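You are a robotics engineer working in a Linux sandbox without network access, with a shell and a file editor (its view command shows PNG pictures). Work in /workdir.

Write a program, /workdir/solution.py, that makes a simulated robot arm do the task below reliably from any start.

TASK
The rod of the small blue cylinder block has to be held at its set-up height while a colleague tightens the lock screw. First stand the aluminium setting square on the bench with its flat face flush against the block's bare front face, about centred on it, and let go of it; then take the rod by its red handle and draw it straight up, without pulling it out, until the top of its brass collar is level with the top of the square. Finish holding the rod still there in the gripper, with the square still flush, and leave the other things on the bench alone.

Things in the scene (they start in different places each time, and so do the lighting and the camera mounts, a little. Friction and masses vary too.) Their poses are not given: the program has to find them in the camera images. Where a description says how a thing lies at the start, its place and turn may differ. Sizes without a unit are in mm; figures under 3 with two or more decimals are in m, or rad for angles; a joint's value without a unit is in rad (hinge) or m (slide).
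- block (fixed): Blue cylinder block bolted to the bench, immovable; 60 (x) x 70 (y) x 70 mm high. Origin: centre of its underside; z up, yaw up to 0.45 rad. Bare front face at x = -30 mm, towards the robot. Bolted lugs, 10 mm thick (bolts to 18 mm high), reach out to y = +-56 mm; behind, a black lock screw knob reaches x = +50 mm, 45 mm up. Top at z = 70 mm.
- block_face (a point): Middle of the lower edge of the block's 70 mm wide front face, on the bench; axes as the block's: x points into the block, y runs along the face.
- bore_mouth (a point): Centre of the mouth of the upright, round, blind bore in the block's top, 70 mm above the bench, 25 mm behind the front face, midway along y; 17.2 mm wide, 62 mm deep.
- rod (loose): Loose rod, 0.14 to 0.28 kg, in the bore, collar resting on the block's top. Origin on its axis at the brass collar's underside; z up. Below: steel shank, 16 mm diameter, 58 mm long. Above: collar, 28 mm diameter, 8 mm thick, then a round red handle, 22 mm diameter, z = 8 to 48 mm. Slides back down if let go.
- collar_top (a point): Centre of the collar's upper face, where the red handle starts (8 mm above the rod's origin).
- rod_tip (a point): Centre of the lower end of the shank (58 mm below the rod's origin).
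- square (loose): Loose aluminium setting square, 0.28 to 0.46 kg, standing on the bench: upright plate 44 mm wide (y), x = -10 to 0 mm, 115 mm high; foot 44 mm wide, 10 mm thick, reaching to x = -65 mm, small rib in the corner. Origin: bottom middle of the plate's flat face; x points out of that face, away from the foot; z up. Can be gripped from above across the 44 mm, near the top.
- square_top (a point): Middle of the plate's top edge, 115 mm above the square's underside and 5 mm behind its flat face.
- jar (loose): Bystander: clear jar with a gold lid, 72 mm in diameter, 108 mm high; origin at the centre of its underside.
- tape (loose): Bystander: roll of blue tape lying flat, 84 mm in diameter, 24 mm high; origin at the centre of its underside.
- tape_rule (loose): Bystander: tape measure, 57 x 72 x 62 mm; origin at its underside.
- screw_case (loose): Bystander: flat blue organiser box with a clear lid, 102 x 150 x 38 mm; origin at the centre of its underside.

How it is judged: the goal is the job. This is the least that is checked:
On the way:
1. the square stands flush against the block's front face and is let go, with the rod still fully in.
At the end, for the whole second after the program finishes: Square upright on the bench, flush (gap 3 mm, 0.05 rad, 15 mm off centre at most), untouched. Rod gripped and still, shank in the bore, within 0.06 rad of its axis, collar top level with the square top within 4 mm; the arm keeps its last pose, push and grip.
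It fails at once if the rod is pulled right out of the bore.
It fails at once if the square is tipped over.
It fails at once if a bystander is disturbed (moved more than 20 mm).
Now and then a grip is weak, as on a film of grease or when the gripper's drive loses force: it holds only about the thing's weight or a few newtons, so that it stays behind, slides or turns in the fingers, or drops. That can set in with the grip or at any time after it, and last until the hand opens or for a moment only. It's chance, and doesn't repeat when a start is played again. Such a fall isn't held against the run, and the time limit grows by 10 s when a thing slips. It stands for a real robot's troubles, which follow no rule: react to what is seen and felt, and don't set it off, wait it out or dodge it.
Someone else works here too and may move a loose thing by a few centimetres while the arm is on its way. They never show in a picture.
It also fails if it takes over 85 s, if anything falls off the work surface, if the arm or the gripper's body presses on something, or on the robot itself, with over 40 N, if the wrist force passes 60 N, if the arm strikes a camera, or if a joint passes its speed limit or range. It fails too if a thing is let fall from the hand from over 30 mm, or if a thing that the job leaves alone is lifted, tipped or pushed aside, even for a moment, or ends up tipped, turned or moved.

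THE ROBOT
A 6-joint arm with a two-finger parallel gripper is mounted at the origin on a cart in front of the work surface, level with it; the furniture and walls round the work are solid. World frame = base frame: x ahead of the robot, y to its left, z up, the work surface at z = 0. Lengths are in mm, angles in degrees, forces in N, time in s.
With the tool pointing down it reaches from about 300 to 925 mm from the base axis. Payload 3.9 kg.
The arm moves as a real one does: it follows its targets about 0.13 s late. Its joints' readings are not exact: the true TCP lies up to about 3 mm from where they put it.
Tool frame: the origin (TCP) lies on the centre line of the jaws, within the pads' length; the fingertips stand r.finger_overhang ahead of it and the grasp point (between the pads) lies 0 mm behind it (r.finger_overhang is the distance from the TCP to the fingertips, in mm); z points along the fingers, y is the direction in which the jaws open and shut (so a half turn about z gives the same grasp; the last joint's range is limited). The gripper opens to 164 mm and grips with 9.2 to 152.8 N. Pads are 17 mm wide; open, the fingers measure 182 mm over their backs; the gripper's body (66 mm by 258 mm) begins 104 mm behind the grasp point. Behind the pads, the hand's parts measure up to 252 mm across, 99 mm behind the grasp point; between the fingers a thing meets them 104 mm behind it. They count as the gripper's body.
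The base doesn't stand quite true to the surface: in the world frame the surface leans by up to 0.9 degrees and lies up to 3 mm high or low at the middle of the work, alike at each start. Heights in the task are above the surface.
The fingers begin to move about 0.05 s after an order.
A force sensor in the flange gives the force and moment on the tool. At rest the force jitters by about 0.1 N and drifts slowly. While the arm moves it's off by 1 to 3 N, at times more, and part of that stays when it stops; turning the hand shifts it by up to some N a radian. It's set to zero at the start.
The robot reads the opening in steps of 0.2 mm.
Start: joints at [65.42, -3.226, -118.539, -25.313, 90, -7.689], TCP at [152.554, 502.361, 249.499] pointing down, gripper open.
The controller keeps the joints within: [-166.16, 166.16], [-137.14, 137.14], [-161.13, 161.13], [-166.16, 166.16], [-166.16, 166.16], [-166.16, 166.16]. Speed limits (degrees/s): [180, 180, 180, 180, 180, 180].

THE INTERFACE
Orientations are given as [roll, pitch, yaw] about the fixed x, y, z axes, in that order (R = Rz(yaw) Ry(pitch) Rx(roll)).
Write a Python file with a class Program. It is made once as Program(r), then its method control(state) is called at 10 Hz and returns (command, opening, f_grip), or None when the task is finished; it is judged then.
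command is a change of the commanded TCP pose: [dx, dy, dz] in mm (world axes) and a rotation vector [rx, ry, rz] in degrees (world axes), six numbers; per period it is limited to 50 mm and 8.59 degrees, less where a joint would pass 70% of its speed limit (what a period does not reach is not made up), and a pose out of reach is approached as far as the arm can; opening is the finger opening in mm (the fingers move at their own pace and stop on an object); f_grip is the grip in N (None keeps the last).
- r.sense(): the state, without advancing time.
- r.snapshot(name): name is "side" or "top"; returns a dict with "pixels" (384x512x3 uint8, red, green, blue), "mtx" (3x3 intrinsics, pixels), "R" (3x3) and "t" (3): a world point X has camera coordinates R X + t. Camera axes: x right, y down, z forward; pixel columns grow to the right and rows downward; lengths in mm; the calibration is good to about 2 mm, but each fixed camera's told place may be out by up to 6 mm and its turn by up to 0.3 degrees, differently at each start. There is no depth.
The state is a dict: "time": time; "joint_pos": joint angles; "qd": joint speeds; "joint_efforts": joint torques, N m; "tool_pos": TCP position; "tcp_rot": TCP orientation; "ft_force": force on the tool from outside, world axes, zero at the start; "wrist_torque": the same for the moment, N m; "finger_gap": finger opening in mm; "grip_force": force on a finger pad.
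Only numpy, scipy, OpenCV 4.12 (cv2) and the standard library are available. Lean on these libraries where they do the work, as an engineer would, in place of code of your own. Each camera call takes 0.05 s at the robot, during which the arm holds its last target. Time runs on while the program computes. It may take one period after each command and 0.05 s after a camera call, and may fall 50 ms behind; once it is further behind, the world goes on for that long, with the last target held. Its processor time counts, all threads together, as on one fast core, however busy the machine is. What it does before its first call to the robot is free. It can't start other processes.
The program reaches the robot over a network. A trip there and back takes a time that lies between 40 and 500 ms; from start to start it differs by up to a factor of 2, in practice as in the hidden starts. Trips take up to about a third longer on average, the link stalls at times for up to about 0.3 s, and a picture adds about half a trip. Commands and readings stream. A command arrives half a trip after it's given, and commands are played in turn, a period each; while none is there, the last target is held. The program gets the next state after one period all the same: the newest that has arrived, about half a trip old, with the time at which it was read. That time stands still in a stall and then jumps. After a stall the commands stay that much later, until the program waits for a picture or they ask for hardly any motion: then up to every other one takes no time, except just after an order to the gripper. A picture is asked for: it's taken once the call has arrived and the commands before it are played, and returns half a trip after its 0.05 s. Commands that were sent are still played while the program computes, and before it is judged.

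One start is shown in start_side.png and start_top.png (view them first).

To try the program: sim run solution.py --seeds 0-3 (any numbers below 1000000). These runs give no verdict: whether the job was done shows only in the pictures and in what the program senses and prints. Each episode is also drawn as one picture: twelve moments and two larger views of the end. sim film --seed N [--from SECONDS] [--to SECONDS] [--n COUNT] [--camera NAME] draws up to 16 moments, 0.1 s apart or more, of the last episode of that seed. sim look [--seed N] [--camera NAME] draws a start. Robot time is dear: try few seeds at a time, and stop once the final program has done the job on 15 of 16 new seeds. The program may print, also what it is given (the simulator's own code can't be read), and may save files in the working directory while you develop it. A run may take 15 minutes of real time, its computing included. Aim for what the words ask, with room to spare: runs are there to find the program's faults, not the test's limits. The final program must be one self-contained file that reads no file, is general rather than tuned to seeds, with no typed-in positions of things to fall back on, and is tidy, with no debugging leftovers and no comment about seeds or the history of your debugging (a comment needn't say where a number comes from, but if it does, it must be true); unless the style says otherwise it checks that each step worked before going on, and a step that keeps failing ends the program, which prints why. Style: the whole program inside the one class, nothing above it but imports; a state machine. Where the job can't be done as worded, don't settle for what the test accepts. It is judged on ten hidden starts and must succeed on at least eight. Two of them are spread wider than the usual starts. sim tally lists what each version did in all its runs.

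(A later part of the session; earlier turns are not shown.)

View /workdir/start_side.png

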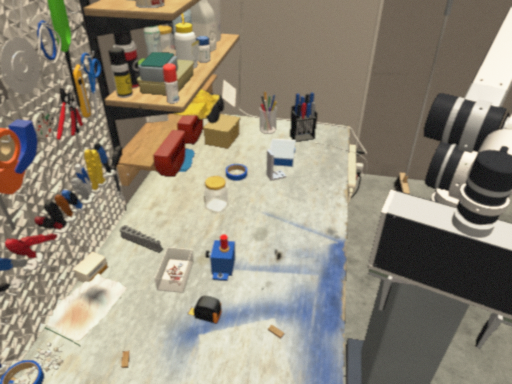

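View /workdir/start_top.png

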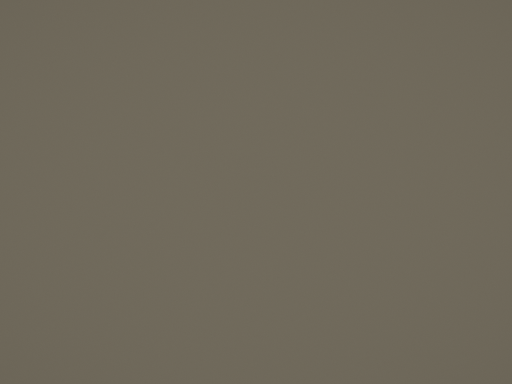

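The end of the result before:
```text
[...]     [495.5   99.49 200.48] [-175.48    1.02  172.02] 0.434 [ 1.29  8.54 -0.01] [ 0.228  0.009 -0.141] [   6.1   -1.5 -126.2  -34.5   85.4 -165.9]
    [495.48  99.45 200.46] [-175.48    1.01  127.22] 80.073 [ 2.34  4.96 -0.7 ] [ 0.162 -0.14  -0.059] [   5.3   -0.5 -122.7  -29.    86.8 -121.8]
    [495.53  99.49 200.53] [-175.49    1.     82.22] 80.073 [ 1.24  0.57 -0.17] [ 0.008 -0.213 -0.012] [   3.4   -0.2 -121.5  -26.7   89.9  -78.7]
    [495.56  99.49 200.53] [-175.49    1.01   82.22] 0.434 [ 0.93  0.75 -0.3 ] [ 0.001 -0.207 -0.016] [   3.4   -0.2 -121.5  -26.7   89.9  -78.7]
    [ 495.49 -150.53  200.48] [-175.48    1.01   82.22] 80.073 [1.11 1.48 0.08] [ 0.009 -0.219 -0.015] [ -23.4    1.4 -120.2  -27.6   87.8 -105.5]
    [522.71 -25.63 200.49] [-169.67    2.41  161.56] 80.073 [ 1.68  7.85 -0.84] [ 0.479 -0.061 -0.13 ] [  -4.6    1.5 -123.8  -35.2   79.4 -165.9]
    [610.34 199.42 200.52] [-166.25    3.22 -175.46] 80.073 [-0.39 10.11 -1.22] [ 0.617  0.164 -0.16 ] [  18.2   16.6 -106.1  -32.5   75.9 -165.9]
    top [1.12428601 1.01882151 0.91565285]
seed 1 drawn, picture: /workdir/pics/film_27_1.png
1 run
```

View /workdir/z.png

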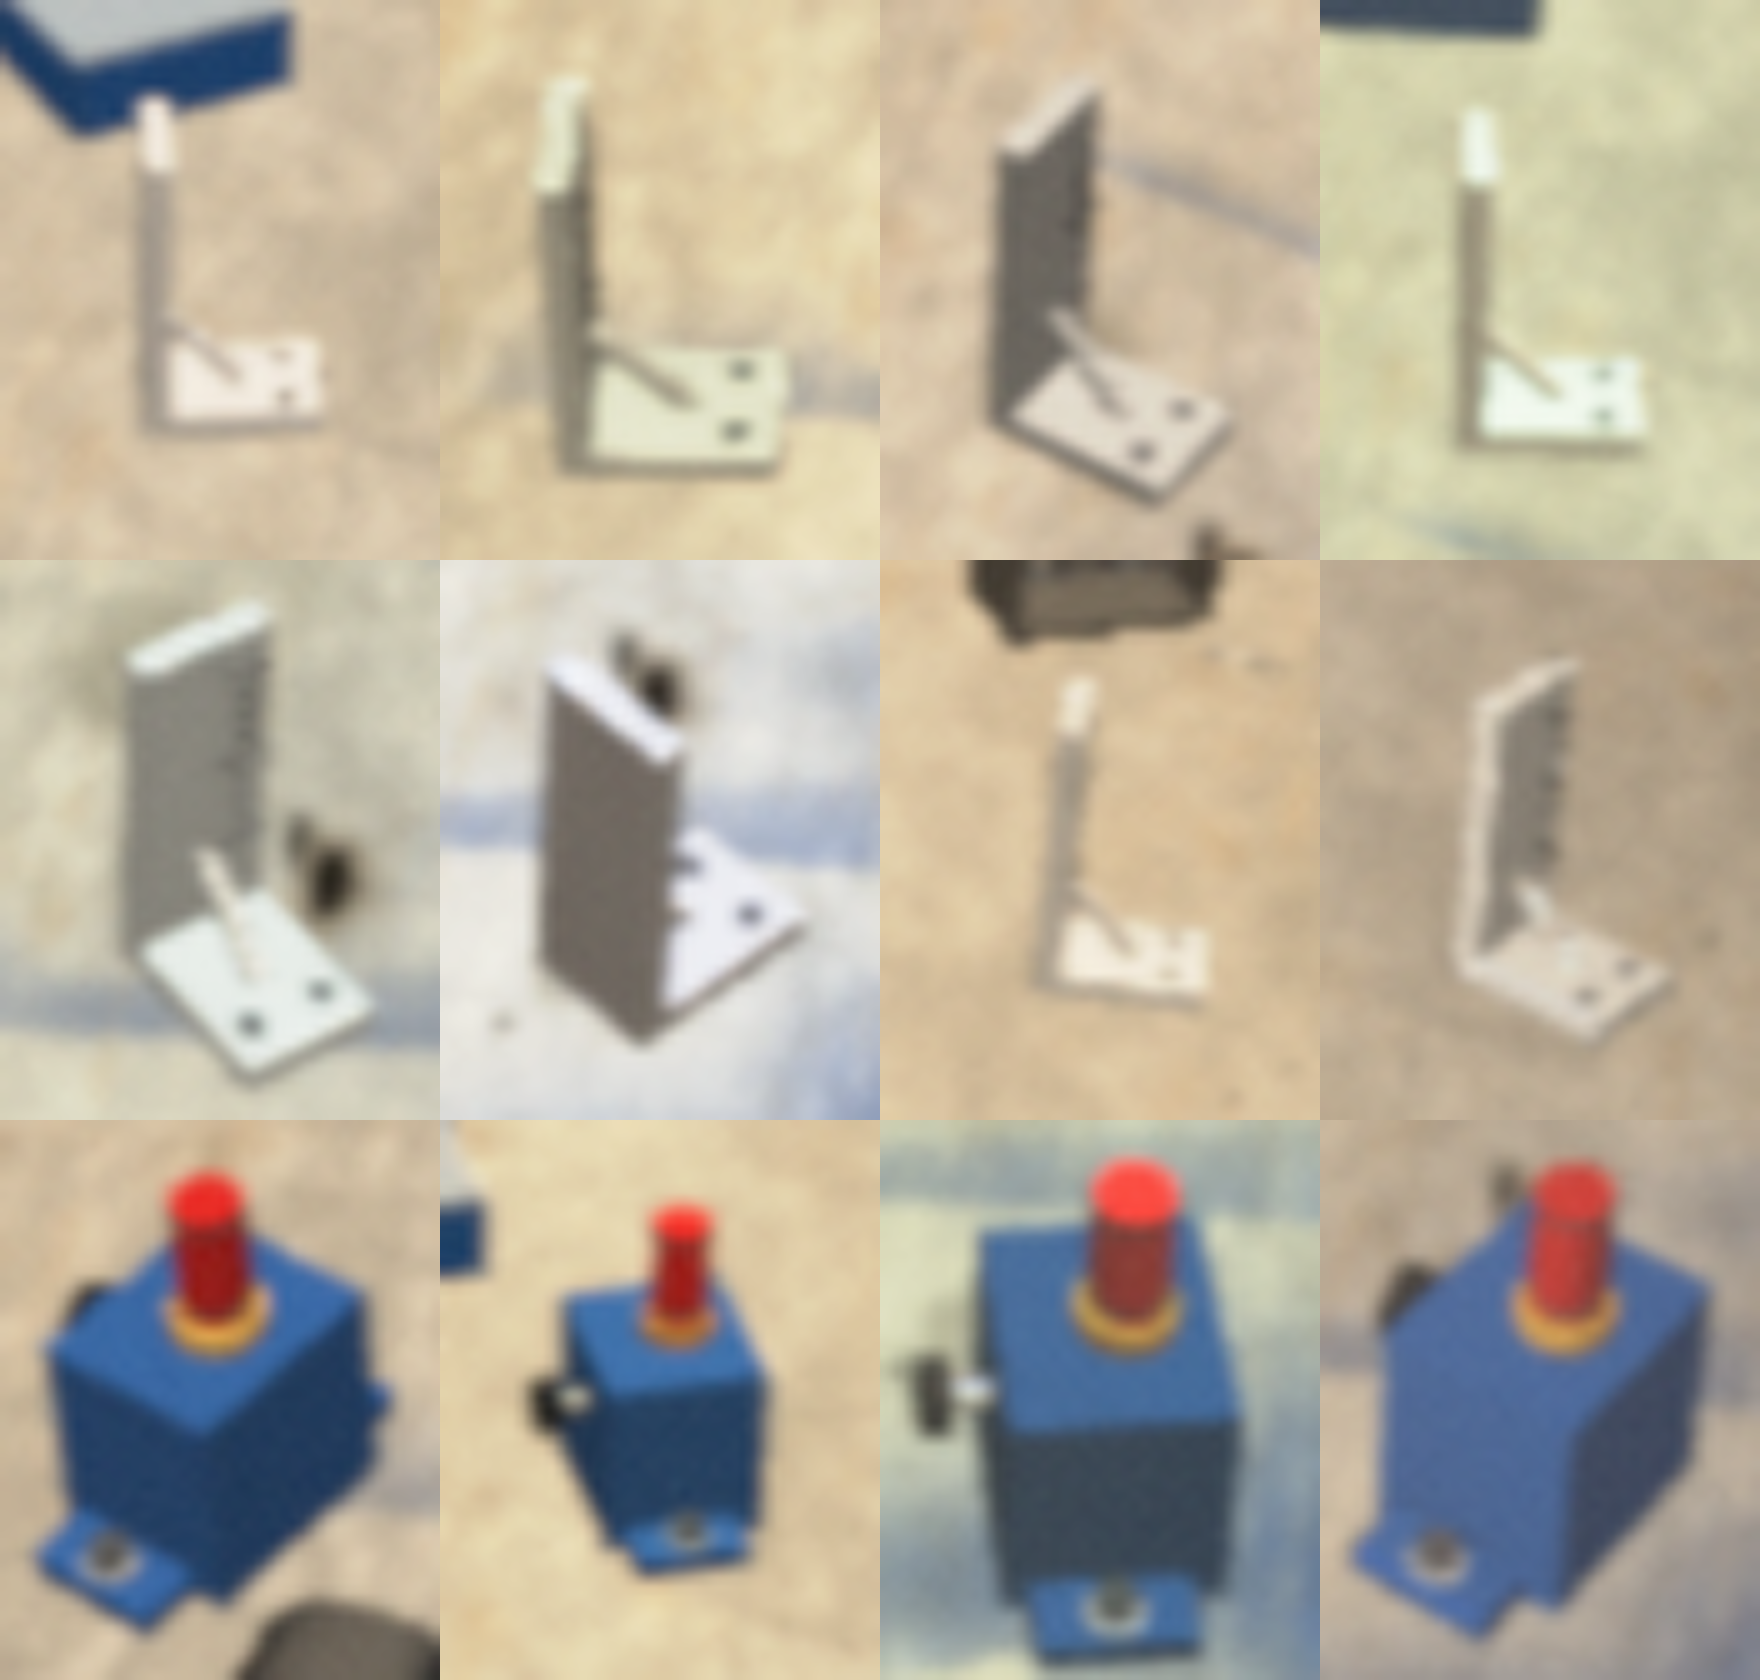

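```bash
cd /workdir; cat > v3.py <<'E'
import pickle,cv2,numpy as np
log,sh=pickle.load(open('data/p2.pkl','rb'))
T=[cv2.resize(sh[i]['pixels'][0:300,110:420,::-1],None,fx=2,fy=2,interpolation=cv2.INTER_CUBIC) for i in (2,3,4,5,6,7,8,9,10)]
cv2.imwrite('z.png',np.vstack([np.hstack(T[i:i+3]) for i in (0,3,6)]))
np.set_printoptions(precision=2,suppress=True,linewidth=200)
for st,c in log[:110]: print(round(st['time'],3),c[:3],st['tool_pos'],st['ft_force'],st['finger_gap'])
E
python3 v3.py
```

View /workdir/z.png

View /workdir/pics/film_27_1.png

```text
0.0 [ 1.8  -1.46  0.01] [152.38 502.   249.02] [0. 0. 0.] 164.052
0.358 [ 5.14 -4.19  0.02] [152.38 501.96 249.02] [0.31 0.03 0.07] 164.052
0.45 [ 8.11 -6.62  0.03] [152.41 501.98 249.08] [-0.04 -0.02  0.33] 164.052
0.558 [10.71 -8.74  0.04] [152.46 501.97 249.18] [-0.39  0.41  0.11] 164.052
0.65 [ 12.94 -10.55   0.05] [153.85 501.28 249.68] [-0.47  1.15 -0.12] 164.052
0.758 [ 14.8  -12.07   0.06] [158.5  497.69 249.77] [-1.24  1.45 -1.  ] 164.052
0.858 [ 16.28 -13.28   0.06] [165.82 491.85 249.81] [-1.35  1.01 -0.35] 164.052
0.958 [ 17.4  -14.19   0.07] [175.74 483.79 249.82] [-0.17  1.02 -0.6 ] 164.052
1.058 [ 18.14 -14.8    0.07] [187.98 473.92 249.87] [-1.02  0.39  0.23] 164.052
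1.158 [ 18.51 -15.1    0.07] [202.13 462.44 249.97] [-1.02  0.48 -0.64] 164.052
1.25 [ 18.51 -15.1    0.07] [215.7  451.42 250.06] [-0.06  0.76  0.28] 164.052
1.358 [ 18.14 -14.8    0.07] [232.48 437.79 250.11] [-0.13  1.31  0.25] 164.052
1.458 [ 17.4  -14.19   0.07] [249.85 423.66 250.18] [ 0.34  2.01 -0.62] 164.052
1.558 [ 16.28 -13.28   0.06] [268.04 408.86 250.24] [0.02 1.15 0.23] 164.052
1.658 [ 14.8  -12.07   0.06] [286.49 393.82 250.31] [ 0.41  1.75 -0.93] 164.052
1.758 [ 12.94 -10.55   0.05] [304.7  378.94 250.38] [-0.06  0.73 -0.09] 164.052
1.858 [10.71 -8.74  0.04] [322.11 364.26 250.39] [0.7  1.53 2.02] 164.052
1.95 [ 8.11 -6.62  0.03] [336.92 351.2  249.92] [ 1.76  1.49 -0.59] 164.052
2.058 [ 5.14 -4.19  0.02] [353.36 337.29 249.77] [ 0.5   0.92 -0.35] 164.052
2.158 [ 1.8  -1.46  0.01] [367.03 325.97 249.77] [ 1.57  1.37 -0.68] 164.052
2.25 [0. 0. 0.] [377.76 317.15 249.82] [ 2.4   1.62 -0.32] 164.052
2.358 [0. 0. 0.] [387.91 308.75 249.85] [1.74 0.95 0.21] 164.052
2.458 [0. 0. 0.] [394.61 303.59 250.01] [ 1.44  0.78 -0.31] 164.052
2.55 [0. 0. 0.] [398.12 301.23 250.24] [ 1.53  1.29 -0.17] 164.052
2.658 [0. 0. 0.] [399.54 300.39 250.33] [ 1.06  1.39 -0.1 ] 164.052
2.758 [0. 0. 0.] [399.84 300.34 250.36] [ 0.78  1.63 -0.14] 164.052
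2.842 [0. 0. 0.] [399.92 300.39 250.39] [ 0.76  1.99 -0.26] 164.052
2.958 [0. 0. 0.] [400.03 300.41 250.41] [ 0.43  1.81 -0.14] 164.052
3.042 [ 0.37 -1.12 -0.19] [400.07 300.4  250.43] [ 0.62  1.75 -0.45] 164.052
3.542 [ 1.08 -3.25 -0.54] [400.18 300.35 250.5 ] [ 0.64  1.84 -0.52] 164.052
3.642 [ 1.74 -5.22 -0.87] [400.18 300.35 250.49] [ 0.94  2.   -0.25] 164.052
3.733 [ 2.34 -7.02 -1.17] [400.24 300.29 250.47] [ 0.5   2.01 -0.33] 164.052
3.842 [ 2.89 -8.66 -1.44] [400.99 299.47 250.55] [ 0.48  2.31 -0.31] 164.052
3.942 [  3.38 -10.14  -1.69] [402.16 296.89 250.27] [ 1.03  2.18 -0.26] 164.052
4.033 [  3.82 -11.45  -1.91] [403.33 292.61 249.35] [ 0.87  2.85 -0.38] 164.052
4.133 [  4.2 -12.6  -2.1] [405.44 286.36 248.34] [1.42 2.4  0.09] 164.052
4.242 [  4.53 -13.58  -2.26] [408.36 277.63 246.9 ] [1.52 2.78 0.04] 164.052
4.342 [  4.8 -14.4  -2.4] [411.62 267.98 245.28] [ 1.44  2.83 -0.01] 164.052
4.425 [  5.02 -15.06  -2.51] [414.67 258.88 243.81] [1.63 1.99 0.72] 164.052
4.533 [  5.18 -15.55  -2.59] [419.03 245.8  241.59] [2.07 3.61 0.22] 164.052
4.642 [  5.29 -15.88  -2.65] [423.87 231.52 239.25] [2.75 3.46 0.44] 164.052
4.742 [  5.35 -16.04  -2.67] [428.58 217.39 236.88] [2.97 4.12 0.15] 164.052
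4.825 [  5.35 -16.04  -2.67] [432.69 205.11 234.85] [ 2.27  4.98 -0.1 ] 164.052
4.942 [  5.29 -15.88  -2.65] [438.45 187.68 231.9 ] [2.84 4.86 0.34] 164.052
5.033 [  5.18 -15.55  -2.59] [443.11 173.9  229.93] [1.76 5.02 0.51] 164.052
5.142 [  5.02 -15.06  -2.51] [448.9  156.81 227.48] [2.76 5.55 0.63] 164.052
5.242 [  4.8 -14.4  -2.4] [454.21 140.85 224.87] [ 2.01  6.73 -0.76] 164.052
5.342 [  4.53 -13.58  -2.26] [459.51 124.93 222.23] [ 1.61  5.86 -0.11] 164.052
5.442 [  4.2 -12.6  -2.1] [464.75 109.33 219.64] [2.25 6.89 0.08] 164.052
5.542 [  3.82 -11.45  -1.91] [469.76  94.11 217.08] [2.73 7.14 0.49] 164.052
5.642 [  3.38 -10.14  -1.69] [474.64  79.48 214.64] [ 2.27  7.89 -0.39] 164.052
5.725 [ 2.89 -8.66 -1.44] [478.1   68.36 212.26] [1.63 6.26 0.4 ] 164.052
5.842 [ 2.34 -7.02 -1.17] [482.51  61.47 208.98] [1.32 5.24 0.06] 164.052
5.942 [ 1.74 -5.22 -0.87] [486.41  65.54 207.  ] [ 0.82  7.16 -0.13] 164.052
6.033 [ 1.08 -3.25 -0.54] [489.36  73.   205.45] [1.17 7.6  0.71] 164.052
6.142 [ 0.37 -1.12 -0.19] [491.83  81.73 203.77] [ 0.81  9.03 -0.31] 164.052
6.233 [0. 0. 0.] [493.25  88.01 202.59] [ 0.84  9.57 -0.41] 164.052
6.333 [0. 0. 0.] [494.32  93.34 201.59] [ 0.32  9.38 -0.68] 164.052
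6.425 [0. 0. 0.] [494.94  96.73 200.98] [ 1.11  9.77 -0.14] 164.052
6.542 [0. 0. 0.] [495.35  98.91 200.62] [ 0.8   9.18 -0.43] 164.052
6.633 [0. 0. 0.] [495.46  99.34 200.54] [ 1.13  8.97 -0.39] 164.052
6.742 [0. 0. 0.] [495.49  99.4  200.5 ] [ 0.97  8.79 -0.17] 164.052
6.825 [0. 0. 0.] [495.49  99.43 200.51] [0.94 8.83 0.12] 164.052
6.933 [0. 0. 0.] [495.49  99.43 200.5 ] [ 0.82  8.99 -0.4 ] 164.052
7.025 [0. 0. 0.] [495.51  99.44 200.5 ] [ 0.74  8.93 -0.1 ] 164.052
7.142 [0. 0. 0.] [495.51  99.45 200.5 ] [ 1.11  8.67 -0.21] 164.052
7.242 [0. 0. 0.] [495.53  99.49 200.51] [ 1.13  8.81 -0.44] 164.052
7.342 [0. 0. 0.] [495.5   99.46 200.46] [ 1.04  9.11 -0.27] 164.052
7.442 [0. 0. 0.] [495.49  99.48 200.48] [ 0.73  8.6  -0.05] 164.052
7.525 [0. 0. 0.] [495.51  99.49 200.5 ] [ 0.86  8.91 -0.42] 164.052
8.008 [0. 0. 0.] [495.48  99.47 200.48] [ 0.88  8.8  -0.18] 164.052
8.1 [0. 0. 0.] [495.49  99.51 200.48] [ 0.96  8.65 -0.05] 164.052
8.2 [0. 0. 0.] [495.49  99.48 200.47] [ 1.1   8.86 -0.27] 162.31599999999997
8.308 [0. 0. 0.] [495.49  99.5  200.48] [0.95 8.89 0.02] 149.07899999999998
8.408 [0. 0. 0.] [495.48  99.49 200.51] [ 0.85  8.92 -0.16] 134.323
8.508 [0. 0. 0.] [495.5   99.51 200.48] [0.96 8.58 0.01] 119.567
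8.608 [0. 0. 0.] [495.5   99.48 200.5 ] [0.99 8.77 0.01] 104.594
8.708 [0. 0. 0.] [495.49  99.47 200.47] [ 0.93  8.59 -0.16] 89.83800000000001
8.808 [0. 0. 0.] [495.48  99.45 200.49] [ 1.04  9.03 -0.07] 81.15799999999999
8.9 [0. 0. 0.] [495.5   99.48 200.48] [1.06 8.88 0.18] 80.073
9.008 [0. 0. 0.] [495.5   99.47 200.5 ] [ 0.81  8.68 -0.05] 80.073
9.108 [0. 0. 0.] [495.48  99.49 200.46] [ 1.07  8.53 -0.17] 80.073
9.2 [0. 0. 0.] [495.5   99.46 200.49] [ 0.86  8.87 -0.27] 80.073
9.308 [0. 0. 0.] [495.49  99.47 200.45] [ 0.91  8.86 -0.14] 80.073
9.408 [0. 0. 0.] [495.52  99.48 200.51] [0.98 8.89 0.24] 80.073
9.5 [0. 0. 0.] [495.49  99.45 200.48] [ 0.96  8.95 -0.19] 80.073
9.608 [0. 0. 0.] [495.49  99.46 200.47] [ 0.9   8.82 -0.05] 80.073
10.092 [0. 0. 0.] [495.49  99.51 200.48] [ 1.    8.9  -0.04] 80.073
10.192 [0. 0. 0.] [495.48  99.47 200.46] [ 0.95  8.98 -0.27] 80.073
10.292 [0. 0. 0.] [495.52  99.49 200.48] [ 1.15  8.8  -0.18] 78.33699999999999
10.392 [0. 0. 0.] [495.5   99.49 200.49] [ 0.78  8.78 -0.3 ] 66.18499999999999
10.492 [0. 0. 0.] [495.5   99.49 200.51] [ 0.66  8.77 -0.26] 51.646
10.583 [0. 0. 0.] [495.52  99.47 200.49] [ 1.01  8.58 -0.04] 37.974999999999994
10.692 [0. 0. 0.] [495.51  99.49 200.5 ] [ 0.96  8.73 -0.13] 21.916999999999998
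10.792 [0. 0. 0.] [495.5   99.48 200.5 ] [1.04 8.63 0.07] 6.944
10.892 [0. 0. 0.] [495.5   99.49 200.5 ] [ 0.83  8.9  -0.12] 0.868
10.992 [0. 0. 0.] [495.49  99.48 200.49] [ 1.23  8.67 -0.29] 0.434
11.075 [0. 0. 0.] [495.51  99.48 200.47] [ 1.01  8.59 -0.16] 0.434
11.192 [0. 0. 0.] [495.5   99.47 200.51] [ 0.94  8.88 -0.09] 0.434
11.292 [0. 0. 0.] [495.5   99.46 200.5 ] [1.31 8.56 0.01] 0.434
11.392 [0. 0. 0.] [495.48  99.48 200.47] [ 1.19  8.78 -0.13] 0.434
11.492 [0. 0. 0.] [495.48  99.46 200.45] [ 0.96  8.73 -0.2 ] 0.434
11.592 [0. 0. 0.] [495.49  99.5  200.45] [ 0.85  8.44 -0.07] 0.434
11.692 [0. 0. 0.] [495.49  99.48 200.46] [ 0.9   8.72 -0.11] 0.434
12.158 [0. 0. 0.] [495.48  99.48 200.45] [1.11 8.83 0.05] 0.434
12.25 [0. 0. 0.] [495.47  99.48 200.45] [ 1.19  8.81 -0.11] 0.434
12.358 [0. 0. 0.] [495.5   99.48 200.47] [ 0.91  8.93 -0.29] 1.519
12.458 [0. 0. 0.] [495.83  99.52 200.75] [0.58 8.61 0.28] 13.019999999999998
12.558 [0. 0. 0.] [495.8   99.48 200.74] [0.96 8.72 0.08] 27.559
12.658 [0. 0. 0.] [495.75  99.47 200.67] [0.32 8.63 0.18] 42.315
```

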